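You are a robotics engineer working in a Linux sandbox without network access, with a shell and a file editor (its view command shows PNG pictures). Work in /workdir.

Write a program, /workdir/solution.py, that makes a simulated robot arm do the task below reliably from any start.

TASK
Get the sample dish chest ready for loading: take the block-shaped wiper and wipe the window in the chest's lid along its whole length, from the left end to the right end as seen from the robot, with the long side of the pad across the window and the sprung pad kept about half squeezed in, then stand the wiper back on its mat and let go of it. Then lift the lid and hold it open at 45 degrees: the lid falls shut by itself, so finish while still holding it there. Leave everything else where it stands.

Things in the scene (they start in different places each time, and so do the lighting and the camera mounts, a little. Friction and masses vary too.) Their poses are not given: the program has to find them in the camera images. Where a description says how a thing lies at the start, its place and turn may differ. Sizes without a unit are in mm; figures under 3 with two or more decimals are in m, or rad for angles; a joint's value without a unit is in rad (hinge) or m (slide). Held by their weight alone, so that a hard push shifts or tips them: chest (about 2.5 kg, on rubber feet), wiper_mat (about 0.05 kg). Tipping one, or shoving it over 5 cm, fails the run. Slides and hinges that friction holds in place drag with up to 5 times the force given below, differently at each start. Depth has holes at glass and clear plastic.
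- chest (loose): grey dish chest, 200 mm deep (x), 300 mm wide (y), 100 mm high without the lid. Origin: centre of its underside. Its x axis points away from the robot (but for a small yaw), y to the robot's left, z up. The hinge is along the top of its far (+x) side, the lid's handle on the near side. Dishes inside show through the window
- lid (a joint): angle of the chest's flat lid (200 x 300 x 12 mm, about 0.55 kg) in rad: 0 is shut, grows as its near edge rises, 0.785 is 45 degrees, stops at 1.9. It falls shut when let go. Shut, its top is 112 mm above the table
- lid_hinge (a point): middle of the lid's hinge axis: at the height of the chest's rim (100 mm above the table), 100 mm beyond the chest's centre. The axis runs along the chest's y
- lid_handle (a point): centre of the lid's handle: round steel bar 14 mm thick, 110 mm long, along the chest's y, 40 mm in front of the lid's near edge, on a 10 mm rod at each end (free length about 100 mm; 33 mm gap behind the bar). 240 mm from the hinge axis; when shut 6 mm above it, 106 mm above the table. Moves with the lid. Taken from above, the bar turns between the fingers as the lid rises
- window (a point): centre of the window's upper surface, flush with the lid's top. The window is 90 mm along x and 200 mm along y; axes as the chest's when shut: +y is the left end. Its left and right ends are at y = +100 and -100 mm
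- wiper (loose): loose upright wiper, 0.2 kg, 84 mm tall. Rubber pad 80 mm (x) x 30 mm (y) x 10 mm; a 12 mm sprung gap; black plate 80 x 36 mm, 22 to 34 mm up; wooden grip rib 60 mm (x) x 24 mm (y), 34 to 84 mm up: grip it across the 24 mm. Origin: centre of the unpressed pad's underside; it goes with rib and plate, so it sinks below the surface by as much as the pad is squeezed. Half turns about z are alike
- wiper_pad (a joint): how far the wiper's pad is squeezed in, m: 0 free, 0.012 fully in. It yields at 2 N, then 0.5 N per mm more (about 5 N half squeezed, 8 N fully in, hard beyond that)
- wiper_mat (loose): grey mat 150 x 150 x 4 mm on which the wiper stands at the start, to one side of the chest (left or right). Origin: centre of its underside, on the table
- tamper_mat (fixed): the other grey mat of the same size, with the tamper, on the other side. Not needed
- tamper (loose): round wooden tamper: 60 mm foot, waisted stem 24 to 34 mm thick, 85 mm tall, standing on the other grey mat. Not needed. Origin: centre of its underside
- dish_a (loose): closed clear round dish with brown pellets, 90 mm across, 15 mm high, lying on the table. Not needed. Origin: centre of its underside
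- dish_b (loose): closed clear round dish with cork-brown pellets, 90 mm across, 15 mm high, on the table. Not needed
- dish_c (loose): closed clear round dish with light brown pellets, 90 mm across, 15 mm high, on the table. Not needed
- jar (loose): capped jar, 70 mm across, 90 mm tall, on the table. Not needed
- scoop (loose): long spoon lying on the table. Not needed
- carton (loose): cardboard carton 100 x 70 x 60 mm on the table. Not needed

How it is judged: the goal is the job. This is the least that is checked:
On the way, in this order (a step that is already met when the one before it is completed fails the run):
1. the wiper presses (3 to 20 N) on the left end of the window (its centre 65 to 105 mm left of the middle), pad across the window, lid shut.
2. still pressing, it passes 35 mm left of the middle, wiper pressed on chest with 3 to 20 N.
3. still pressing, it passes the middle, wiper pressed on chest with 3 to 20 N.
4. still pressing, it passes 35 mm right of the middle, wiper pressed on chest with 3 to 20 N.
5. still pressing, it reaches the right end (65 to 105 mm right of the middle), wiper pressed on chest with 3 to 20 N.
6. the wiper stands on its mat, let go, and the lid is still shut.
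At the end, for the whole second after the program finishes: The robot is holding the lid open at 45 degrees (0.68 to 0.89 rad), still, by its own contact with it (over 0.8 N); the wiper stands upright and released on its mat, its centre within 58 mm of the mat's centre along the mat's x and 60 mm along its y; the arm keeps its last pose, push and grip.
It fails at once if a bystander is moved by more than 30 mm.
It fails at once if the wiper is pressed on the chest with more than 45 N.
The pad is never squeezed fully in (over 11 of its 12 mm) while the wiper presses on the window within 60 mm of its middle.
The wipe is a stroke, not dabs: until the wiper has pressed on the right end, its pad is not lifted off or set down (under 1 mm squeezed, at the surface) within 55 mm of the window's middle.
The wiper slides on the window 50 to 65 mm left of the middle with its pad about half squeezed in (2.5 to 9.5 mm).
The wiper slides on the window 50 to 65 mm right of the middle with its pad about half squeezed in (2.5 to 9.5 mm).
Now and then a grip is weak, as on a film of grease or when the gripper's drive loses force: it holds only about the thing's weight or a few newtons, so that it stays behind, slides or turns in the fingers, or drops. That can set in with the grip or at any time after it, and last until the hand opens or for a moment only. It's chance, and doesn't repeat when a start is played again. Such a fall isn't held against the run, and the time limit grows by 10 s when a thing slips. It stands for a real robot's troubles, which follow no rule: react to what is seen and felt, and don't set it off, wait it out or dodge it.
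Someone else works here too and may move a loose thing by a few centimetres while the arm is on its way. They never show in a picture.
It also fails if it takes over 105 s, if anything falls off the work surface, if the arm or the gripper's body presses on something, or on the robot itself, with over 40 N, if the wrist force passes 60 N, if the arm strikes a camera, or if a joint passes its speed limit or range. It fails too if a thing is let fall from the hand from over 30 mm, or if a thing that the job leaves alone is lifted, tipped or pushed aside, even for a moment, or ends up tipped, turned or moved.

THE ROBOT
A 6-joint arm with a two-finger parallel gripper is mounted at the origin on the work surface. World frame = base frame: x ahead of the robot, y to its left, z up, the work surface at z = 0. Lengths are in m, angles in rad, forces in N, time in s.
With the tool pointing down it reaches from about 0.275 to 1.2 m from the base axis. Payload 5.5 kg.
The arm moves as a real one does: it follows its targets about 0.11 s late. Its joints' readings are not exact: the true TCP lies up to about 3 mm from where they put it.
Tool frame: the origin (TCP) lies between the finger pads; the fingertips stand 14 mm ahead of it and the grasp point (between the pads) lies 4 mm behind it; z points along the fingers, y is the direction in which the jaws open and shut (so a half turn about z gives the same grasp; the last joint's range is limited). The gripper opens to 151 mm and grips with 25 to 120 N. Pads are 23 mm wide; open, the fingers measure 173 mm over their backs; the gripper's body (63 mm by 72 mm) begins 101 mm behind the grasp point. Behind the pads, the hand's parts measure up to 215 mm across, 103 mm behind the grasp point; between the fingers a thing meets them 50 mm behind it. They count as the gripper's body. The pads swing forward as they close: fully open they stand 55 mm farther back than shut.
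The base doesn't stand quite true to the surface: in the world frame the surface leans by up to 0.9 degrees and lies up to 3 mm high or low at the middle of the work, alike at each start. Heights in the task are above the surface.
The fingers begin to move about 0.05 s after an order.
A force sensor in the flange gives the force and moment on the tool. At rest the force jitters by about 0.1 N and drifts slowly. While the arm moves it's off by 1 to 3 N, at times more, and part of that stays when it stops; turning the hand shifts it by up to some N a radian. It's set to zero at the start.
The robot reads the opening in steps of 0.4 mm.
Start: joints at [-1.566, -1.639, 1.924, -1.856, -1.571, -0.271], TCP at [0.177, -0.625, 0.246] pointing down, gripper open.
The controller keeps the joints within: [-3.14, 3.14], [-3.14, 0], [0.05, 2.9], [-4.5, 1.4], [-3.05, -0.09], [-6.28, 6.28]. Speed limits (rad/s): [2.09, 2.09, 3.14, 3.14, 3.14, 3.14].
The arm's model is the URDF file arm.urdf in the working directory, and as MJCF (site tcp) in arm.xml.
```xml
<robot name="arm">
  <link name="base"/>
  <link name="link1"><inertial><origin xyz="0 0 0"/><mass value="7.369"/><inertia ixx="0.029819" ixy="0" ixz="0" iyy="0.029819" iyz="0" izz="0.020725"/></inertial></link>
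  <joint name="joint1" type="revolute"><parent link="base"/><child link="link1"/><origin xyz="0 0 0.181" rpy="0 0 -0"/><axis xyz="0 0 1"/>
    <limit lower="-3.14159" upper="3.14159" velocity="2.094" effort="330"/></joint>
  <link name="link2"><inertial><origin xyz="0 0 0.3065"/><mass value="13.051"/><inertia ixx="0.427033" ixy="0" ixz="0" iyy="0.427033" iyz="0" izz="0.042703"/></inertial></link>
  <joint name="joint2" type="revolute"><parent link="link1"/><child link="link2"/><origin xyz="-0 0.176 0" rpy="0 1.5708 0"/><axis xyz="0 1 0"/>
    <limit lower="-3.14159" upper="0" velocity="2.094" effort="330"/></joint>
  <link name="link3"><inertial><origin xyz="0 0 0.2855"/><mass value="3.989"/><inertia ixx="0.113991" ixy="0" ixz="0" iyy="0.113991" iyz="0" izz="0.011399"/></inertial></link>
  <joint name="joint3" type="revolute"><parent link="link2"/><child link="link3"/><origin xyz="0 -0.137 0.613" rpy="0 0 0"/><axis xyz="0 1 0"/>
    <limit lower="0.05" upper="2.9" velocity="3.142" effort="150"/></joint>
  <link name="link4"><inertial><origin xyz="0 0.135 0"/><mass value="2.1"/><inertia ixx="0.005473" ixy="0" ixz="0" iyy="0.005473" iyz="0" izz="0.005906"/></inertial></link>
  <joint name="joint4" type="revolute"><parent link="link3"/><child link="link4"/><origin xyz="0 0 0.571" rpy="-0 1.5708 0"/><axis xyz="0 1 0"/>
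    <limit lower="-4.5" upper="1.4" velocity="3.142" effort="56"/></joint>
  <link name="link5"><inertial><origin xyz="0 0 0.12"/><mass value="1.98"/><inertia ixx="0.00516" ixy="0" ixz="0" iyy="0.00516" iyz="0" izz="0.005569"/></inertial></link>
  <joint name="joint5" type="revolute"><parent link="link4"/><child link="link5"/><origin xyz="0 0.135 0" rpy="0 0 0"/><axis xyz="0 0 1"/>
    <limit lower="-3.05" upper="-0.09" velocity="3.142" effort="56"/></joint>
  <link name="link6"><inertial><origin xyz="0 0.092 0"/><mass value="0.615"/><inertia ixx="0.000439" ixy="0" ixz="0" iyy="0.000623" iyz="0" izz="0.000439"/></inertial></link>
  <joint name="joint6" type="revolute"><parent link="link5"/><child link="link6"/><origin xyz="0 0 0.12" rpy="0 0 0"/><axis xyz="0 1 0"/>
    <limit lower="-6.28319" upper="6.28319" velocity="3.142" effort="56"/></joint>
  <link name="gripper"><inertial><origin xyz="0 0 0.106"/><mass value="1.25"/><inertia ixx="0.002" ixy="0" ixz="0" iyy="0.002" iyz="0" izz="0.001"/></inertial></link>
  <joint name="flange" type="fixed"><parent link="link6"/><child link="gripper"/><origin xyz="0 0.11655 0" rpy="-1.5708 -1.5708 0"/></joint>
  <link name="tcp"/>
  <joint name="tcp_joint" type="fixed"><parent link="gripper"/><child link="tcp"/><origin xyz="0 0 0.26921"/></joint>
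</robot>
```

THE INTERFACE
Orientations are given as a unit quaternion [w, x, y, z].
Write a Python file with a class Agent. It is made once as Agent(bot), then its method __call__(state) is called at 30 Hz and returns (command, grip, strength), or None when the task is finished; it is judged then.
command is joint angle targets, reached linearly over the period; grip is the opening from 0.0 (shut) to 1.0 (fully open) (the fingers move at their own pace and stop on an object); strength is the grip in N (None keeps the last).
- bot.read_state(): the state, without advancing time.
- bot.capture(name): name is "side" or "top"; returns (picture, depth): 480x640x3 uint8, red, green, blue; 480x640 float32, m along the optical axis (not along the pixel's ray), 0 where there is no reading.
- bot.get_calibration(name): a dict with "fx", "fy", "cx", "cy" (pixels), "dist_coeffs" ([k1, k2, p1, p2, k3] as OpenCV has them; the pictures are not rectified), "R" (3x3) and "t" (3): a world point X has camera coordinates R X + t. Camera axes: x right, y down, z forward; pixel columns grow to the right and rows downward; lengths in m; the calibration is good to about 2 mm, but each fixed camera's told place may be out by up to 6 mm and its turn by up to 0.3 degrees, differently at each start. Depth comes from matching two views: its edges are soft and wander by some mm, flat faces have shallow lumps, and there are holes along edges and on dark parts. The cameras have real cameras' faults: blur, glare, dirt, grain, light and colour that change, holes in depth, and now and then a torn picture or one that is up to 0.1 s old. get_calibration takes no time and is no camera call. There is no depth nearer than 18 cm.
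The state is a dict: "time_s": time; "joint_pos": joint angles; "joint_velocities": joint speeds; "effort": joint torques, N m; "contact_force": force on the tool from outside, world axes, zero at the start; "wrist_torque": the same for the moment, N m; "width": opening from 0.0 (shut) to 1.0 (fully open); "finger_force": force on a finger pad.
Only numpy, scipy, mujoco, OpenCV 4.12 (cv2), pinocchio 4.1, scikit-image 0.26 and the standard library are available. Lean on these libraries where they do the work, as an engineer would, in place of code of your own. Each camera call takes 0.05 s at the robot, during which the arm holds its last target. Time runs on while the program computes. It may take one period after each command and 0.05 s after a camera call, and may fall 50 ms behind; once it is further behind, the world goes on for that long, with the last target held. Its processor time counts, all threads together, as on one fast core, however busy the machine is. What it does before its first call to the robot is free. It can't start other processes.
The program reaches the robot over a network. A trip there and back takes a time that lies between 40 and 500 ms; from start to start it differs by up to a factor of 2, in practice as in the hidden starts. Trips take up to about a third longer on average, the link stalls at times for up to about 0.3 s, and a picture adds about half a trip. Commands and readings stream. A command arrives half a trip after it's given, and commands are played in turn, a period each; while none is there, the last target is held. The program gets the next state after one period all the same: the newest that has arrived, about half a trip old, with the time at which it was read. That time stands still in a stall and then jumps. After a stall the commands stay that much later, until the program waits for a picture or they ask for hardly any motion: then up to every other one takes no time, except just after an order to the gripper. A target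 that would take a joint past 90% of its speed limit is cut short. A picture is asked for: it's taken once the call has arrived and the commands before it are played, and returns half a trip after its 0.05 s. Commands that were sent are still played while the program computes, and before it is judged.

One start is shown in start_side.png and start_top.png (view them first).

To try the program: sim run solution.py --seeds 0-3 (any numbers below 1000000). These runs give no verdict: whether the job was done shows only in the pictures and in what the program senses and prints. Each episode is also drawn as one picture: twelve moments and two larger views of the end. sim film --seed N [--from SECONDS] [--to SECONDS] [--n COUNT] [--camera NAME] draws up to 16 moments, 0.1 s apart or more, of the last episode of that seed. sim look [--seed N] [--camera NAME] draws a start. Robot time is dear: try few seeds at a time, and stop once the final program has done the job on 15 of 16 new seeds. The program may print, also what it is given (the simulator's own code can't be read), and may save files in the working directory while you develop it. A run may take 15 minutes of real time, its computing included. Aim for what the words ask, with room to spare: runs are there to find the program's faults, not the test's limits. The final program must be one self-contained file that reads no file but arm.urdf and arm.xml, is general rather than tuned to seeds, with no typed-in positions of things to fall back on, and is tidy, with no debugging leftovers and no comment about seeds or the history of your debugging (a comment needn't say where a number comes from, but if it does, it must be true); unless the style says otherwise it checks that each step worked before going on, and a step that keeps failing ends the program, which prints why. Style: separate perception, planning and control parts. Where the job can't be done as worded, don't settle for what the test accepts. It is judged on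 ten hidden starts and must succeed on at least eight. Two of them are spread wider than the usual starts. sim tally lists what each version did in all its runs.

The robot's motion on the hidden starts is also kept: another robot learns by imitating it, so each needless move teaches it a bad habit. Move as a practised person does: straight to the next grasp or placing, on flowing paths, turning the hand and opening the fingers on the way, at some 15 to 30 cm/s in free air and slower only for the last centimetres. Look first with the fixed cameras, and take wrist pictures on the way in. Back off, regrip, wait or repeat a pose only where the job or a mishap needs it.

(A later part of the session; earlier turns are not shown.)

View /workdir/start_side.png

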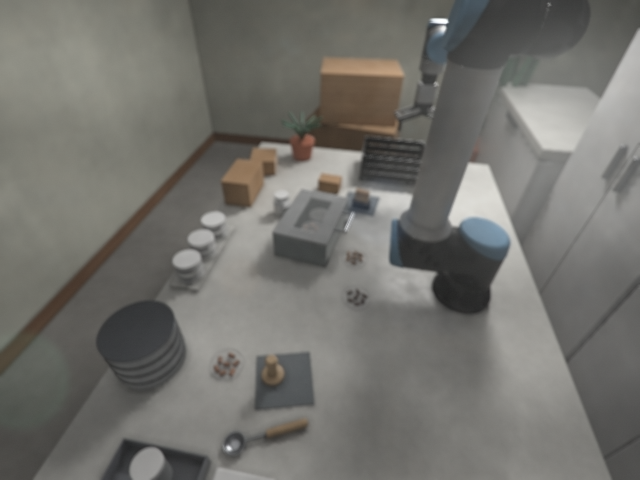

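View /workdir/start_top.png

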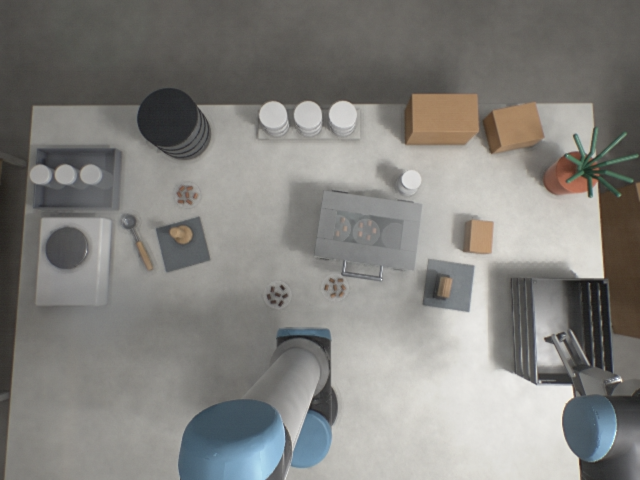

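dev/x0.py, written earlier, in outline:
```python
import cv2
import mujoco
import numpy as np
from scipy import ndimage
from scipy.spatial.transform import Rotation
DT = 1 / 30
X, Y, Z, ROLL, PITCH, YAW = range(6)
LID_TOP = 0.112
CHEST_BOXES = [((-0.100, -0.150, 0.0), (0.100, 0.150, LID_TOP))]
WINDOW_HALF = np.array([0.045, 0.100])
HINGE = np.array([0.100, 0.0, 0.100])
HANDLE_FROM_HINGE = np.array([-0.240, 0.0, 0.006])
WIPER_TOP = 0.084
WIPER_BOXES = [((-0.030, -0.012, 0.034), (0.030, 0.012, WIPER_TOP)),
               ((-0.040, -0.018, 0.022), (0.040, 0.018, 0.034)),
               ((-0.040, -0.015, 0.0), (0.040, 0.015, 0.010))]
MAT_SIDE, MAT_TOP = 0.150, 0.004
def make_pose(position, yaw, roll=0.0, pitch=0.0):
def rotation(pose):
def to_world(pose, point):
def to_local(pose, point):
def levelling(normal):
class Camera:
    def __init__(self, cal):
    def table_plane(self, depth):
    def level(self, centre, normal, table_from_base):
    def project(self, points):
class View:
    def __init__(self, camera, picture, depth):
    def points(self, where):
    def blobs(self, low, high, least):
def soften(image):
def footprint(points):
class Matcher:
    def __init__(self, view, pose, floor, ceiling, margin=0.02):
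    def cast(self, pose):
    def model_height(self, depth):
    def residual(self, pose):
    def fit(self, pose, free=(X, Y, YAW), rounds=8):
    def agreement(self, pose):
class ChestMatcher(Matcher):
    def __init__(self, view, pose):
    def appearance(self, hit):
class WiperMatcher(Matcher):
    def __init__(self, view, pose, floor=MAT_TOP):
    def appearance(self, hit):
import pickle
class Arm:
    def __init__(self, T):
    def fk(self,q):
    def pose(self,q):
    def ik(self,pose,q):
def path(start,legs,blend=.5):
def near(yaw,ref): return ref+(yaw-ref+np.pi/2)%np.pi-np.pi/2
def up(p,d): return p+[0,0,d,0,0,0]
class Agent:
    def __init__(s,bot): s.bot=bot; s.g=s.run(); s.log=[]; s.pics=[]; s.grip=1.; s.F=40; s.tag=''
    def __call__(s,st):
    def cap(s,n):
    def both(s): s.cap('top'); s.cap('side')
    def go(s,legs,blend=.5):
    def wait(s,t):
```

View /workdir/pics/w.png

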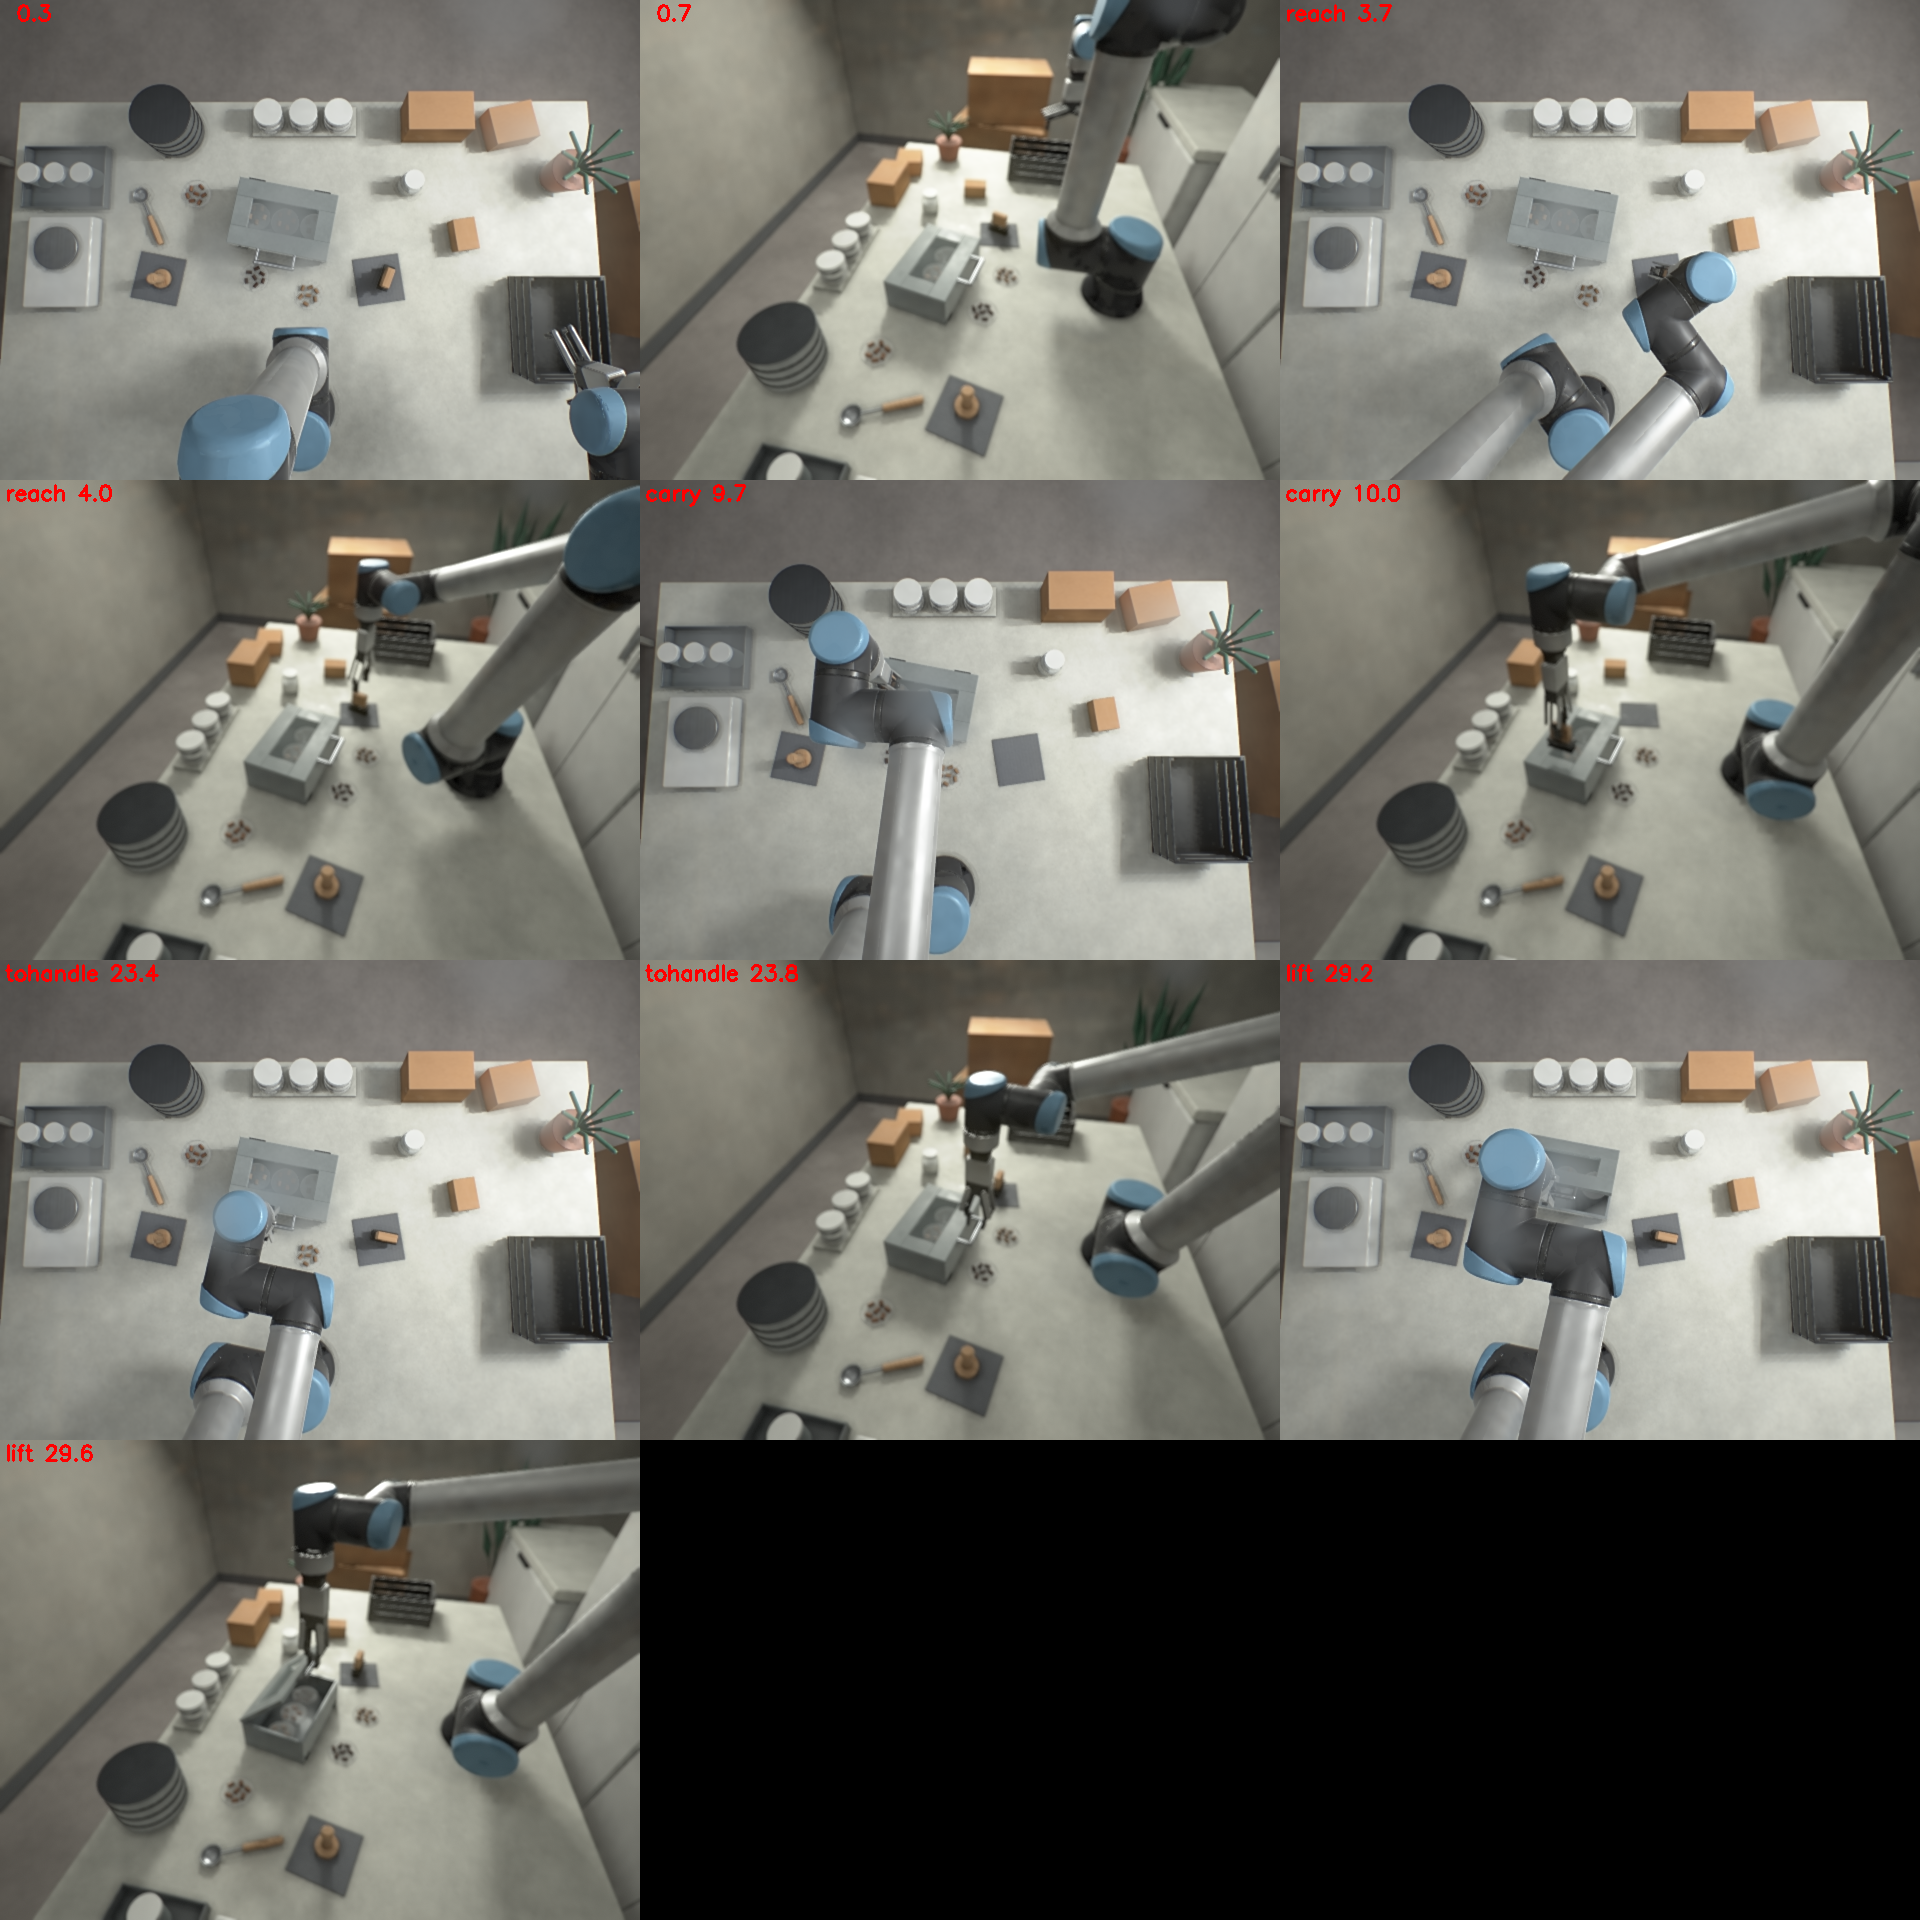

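```bash
cd /workdir; cat > dev/t3.py <<'E'
import sys,pickle,time; sys.path.insert(0,'dev')
from x0 import *
np.set_printoptions(precision=1,suppress=True,linewidth=200)
r=pickle.load(open('data/r0.pkl','rb'))
cams={n:Camera(r['cal'][n]) for n in('top','side')}
pl={n:cams[n].table_plane(r['pics'][i][2][1]) for i,n in enumerate(cams)}
T=levelling(sum(p[1] for p in pl.values()))
for n in cams: cams[n].level(*pl[n],T)
arm=Arm(T); ims=[]
for i in (3,5,7,9):
    tag,n,im,st=r['pics'][i]; v=View(cams[n],*im); h=arm.pose(st['joint_pos'])
    P=v.points(v.valid); P=P[np.hypot(*(P-h[:3])[:,:2].T)<.11]; L=to_local(h,P)
    for a in(0,1):
        I=np.zeros((900,440,3),'u1')
        for p in L:
            cv2.circle(I,(int(220+p[a]*2000),int(750-p[2]*2000)),2,cv2.applyColorMap(np.uint8([[np.clip(128+p[1-a]*2000,0,255)]]),cv2.COLORMAP_TURBO)[0,0].tolist(),-1)
        for z in range(-50,400,50): cv2.line(I,(0,750-2*z),(440,750-2*z),(90,90,90))
        for x in range(-100,101,50): cv2.line(I,(220+2*x,0),(220+2*x,900),(90,90,90))
        if i in(5,7): ims.append(I)
    d=(h[:3]-v.camera.origin); lat=np.array([-d[1],d[0],0]); lat/=np.linalg.norm(lat); l=(P-h[:3])@lat
    print(tag,h[:3]*1e3,np.array([(l[m].min()+l[m].max())*500 for z in np.arange(.02,.32,.015) for m in [(L[:,2]>z)&(L[:,2]<z+.015)]]))
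cv2.imwrite('pics/w.png',np.hstack(ims))
E
python dev/t3.py
```

View /workdir/pics/w.png

```text
reach [ 395.5 -252.   122. ] [  4.8   1.2   3.2 -12.7 -22.5 -16.9  -1.3   1.4  -1.7   4.1   3.2   2.9   1.8   3.3  -5.5  -5.6   2.9 -19.6  -2.5 -13.9]
carry [587.6 142.5 209.8] [ 6.3  6.3  3.6  1.4  1.7  3.9 -0.   6.5  3.7  3.3  5.   4.2  3.7  2.7  2.6  3.3 -3.9  3.4  3.9  2.5]
tohandle [433.8  86.6 141. ] [ 1.   1.2  1.5  2.1  2.5  2.4  3.4  3.2  1.5 -0.1  2.6  2.9  3.3  3.   1.6 15.3  9.7  1.1  3.1  4. ]
lift [506.   72.3 271.7] [-0.7  3.8  4.8  4.5  4.4  4.  -0.9  1.2  2.3  2.6  0.2  2.6  1.   1.6  1.6  2.9  5.5  4.7  4.1  5.1]
```

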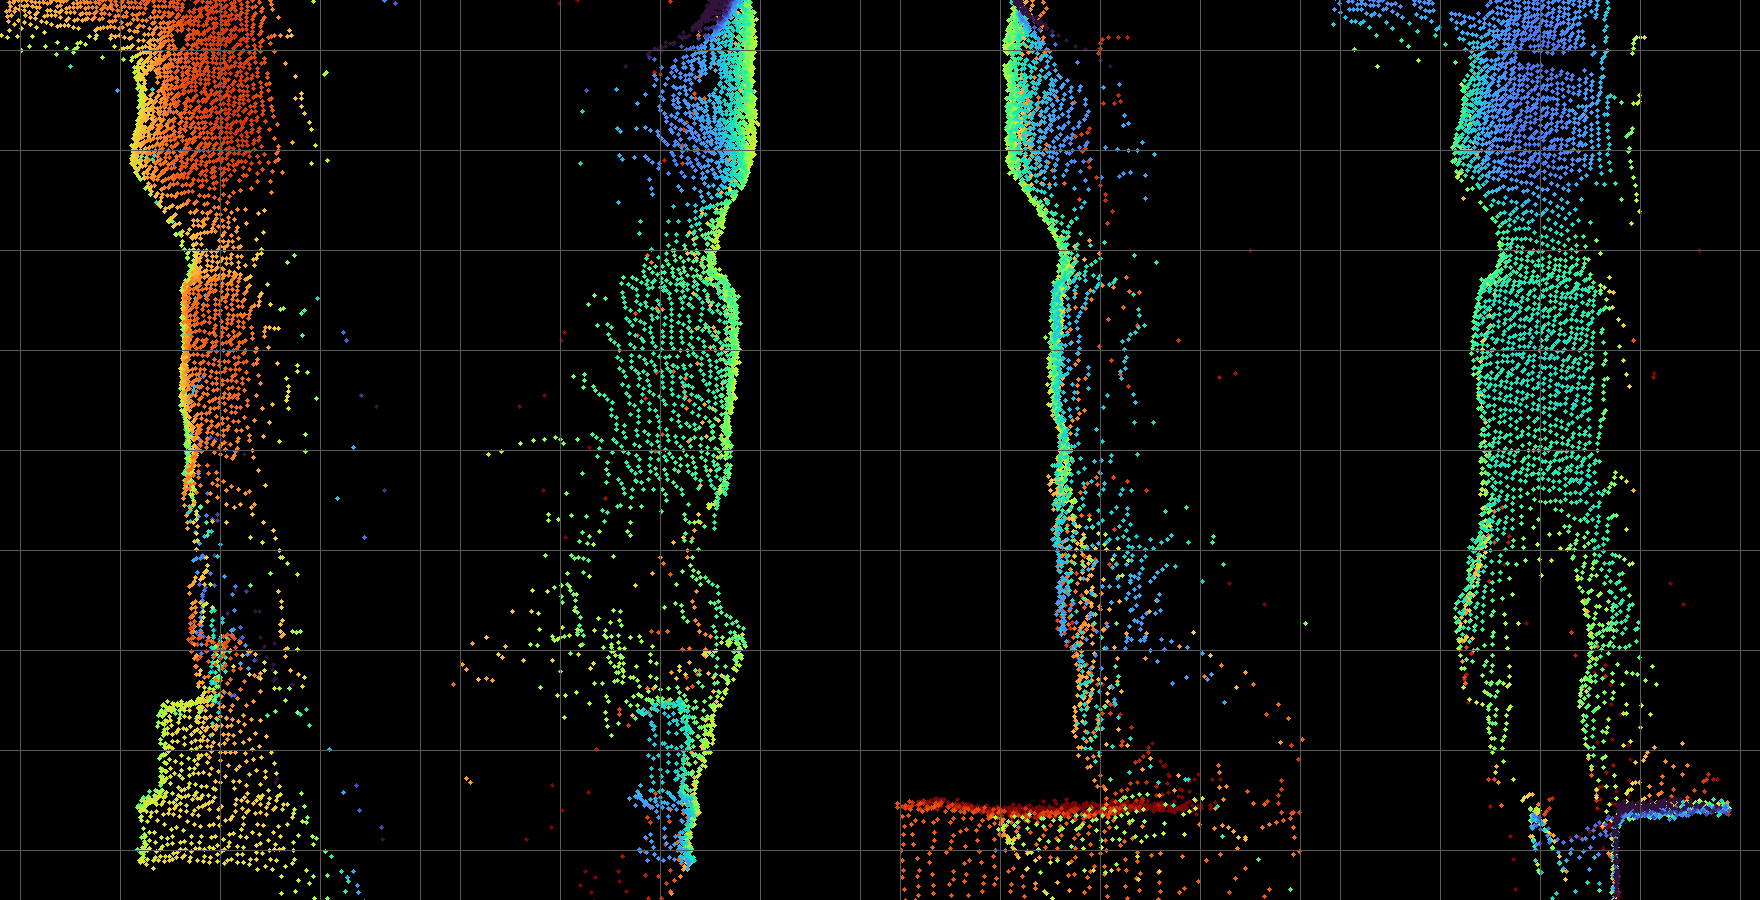

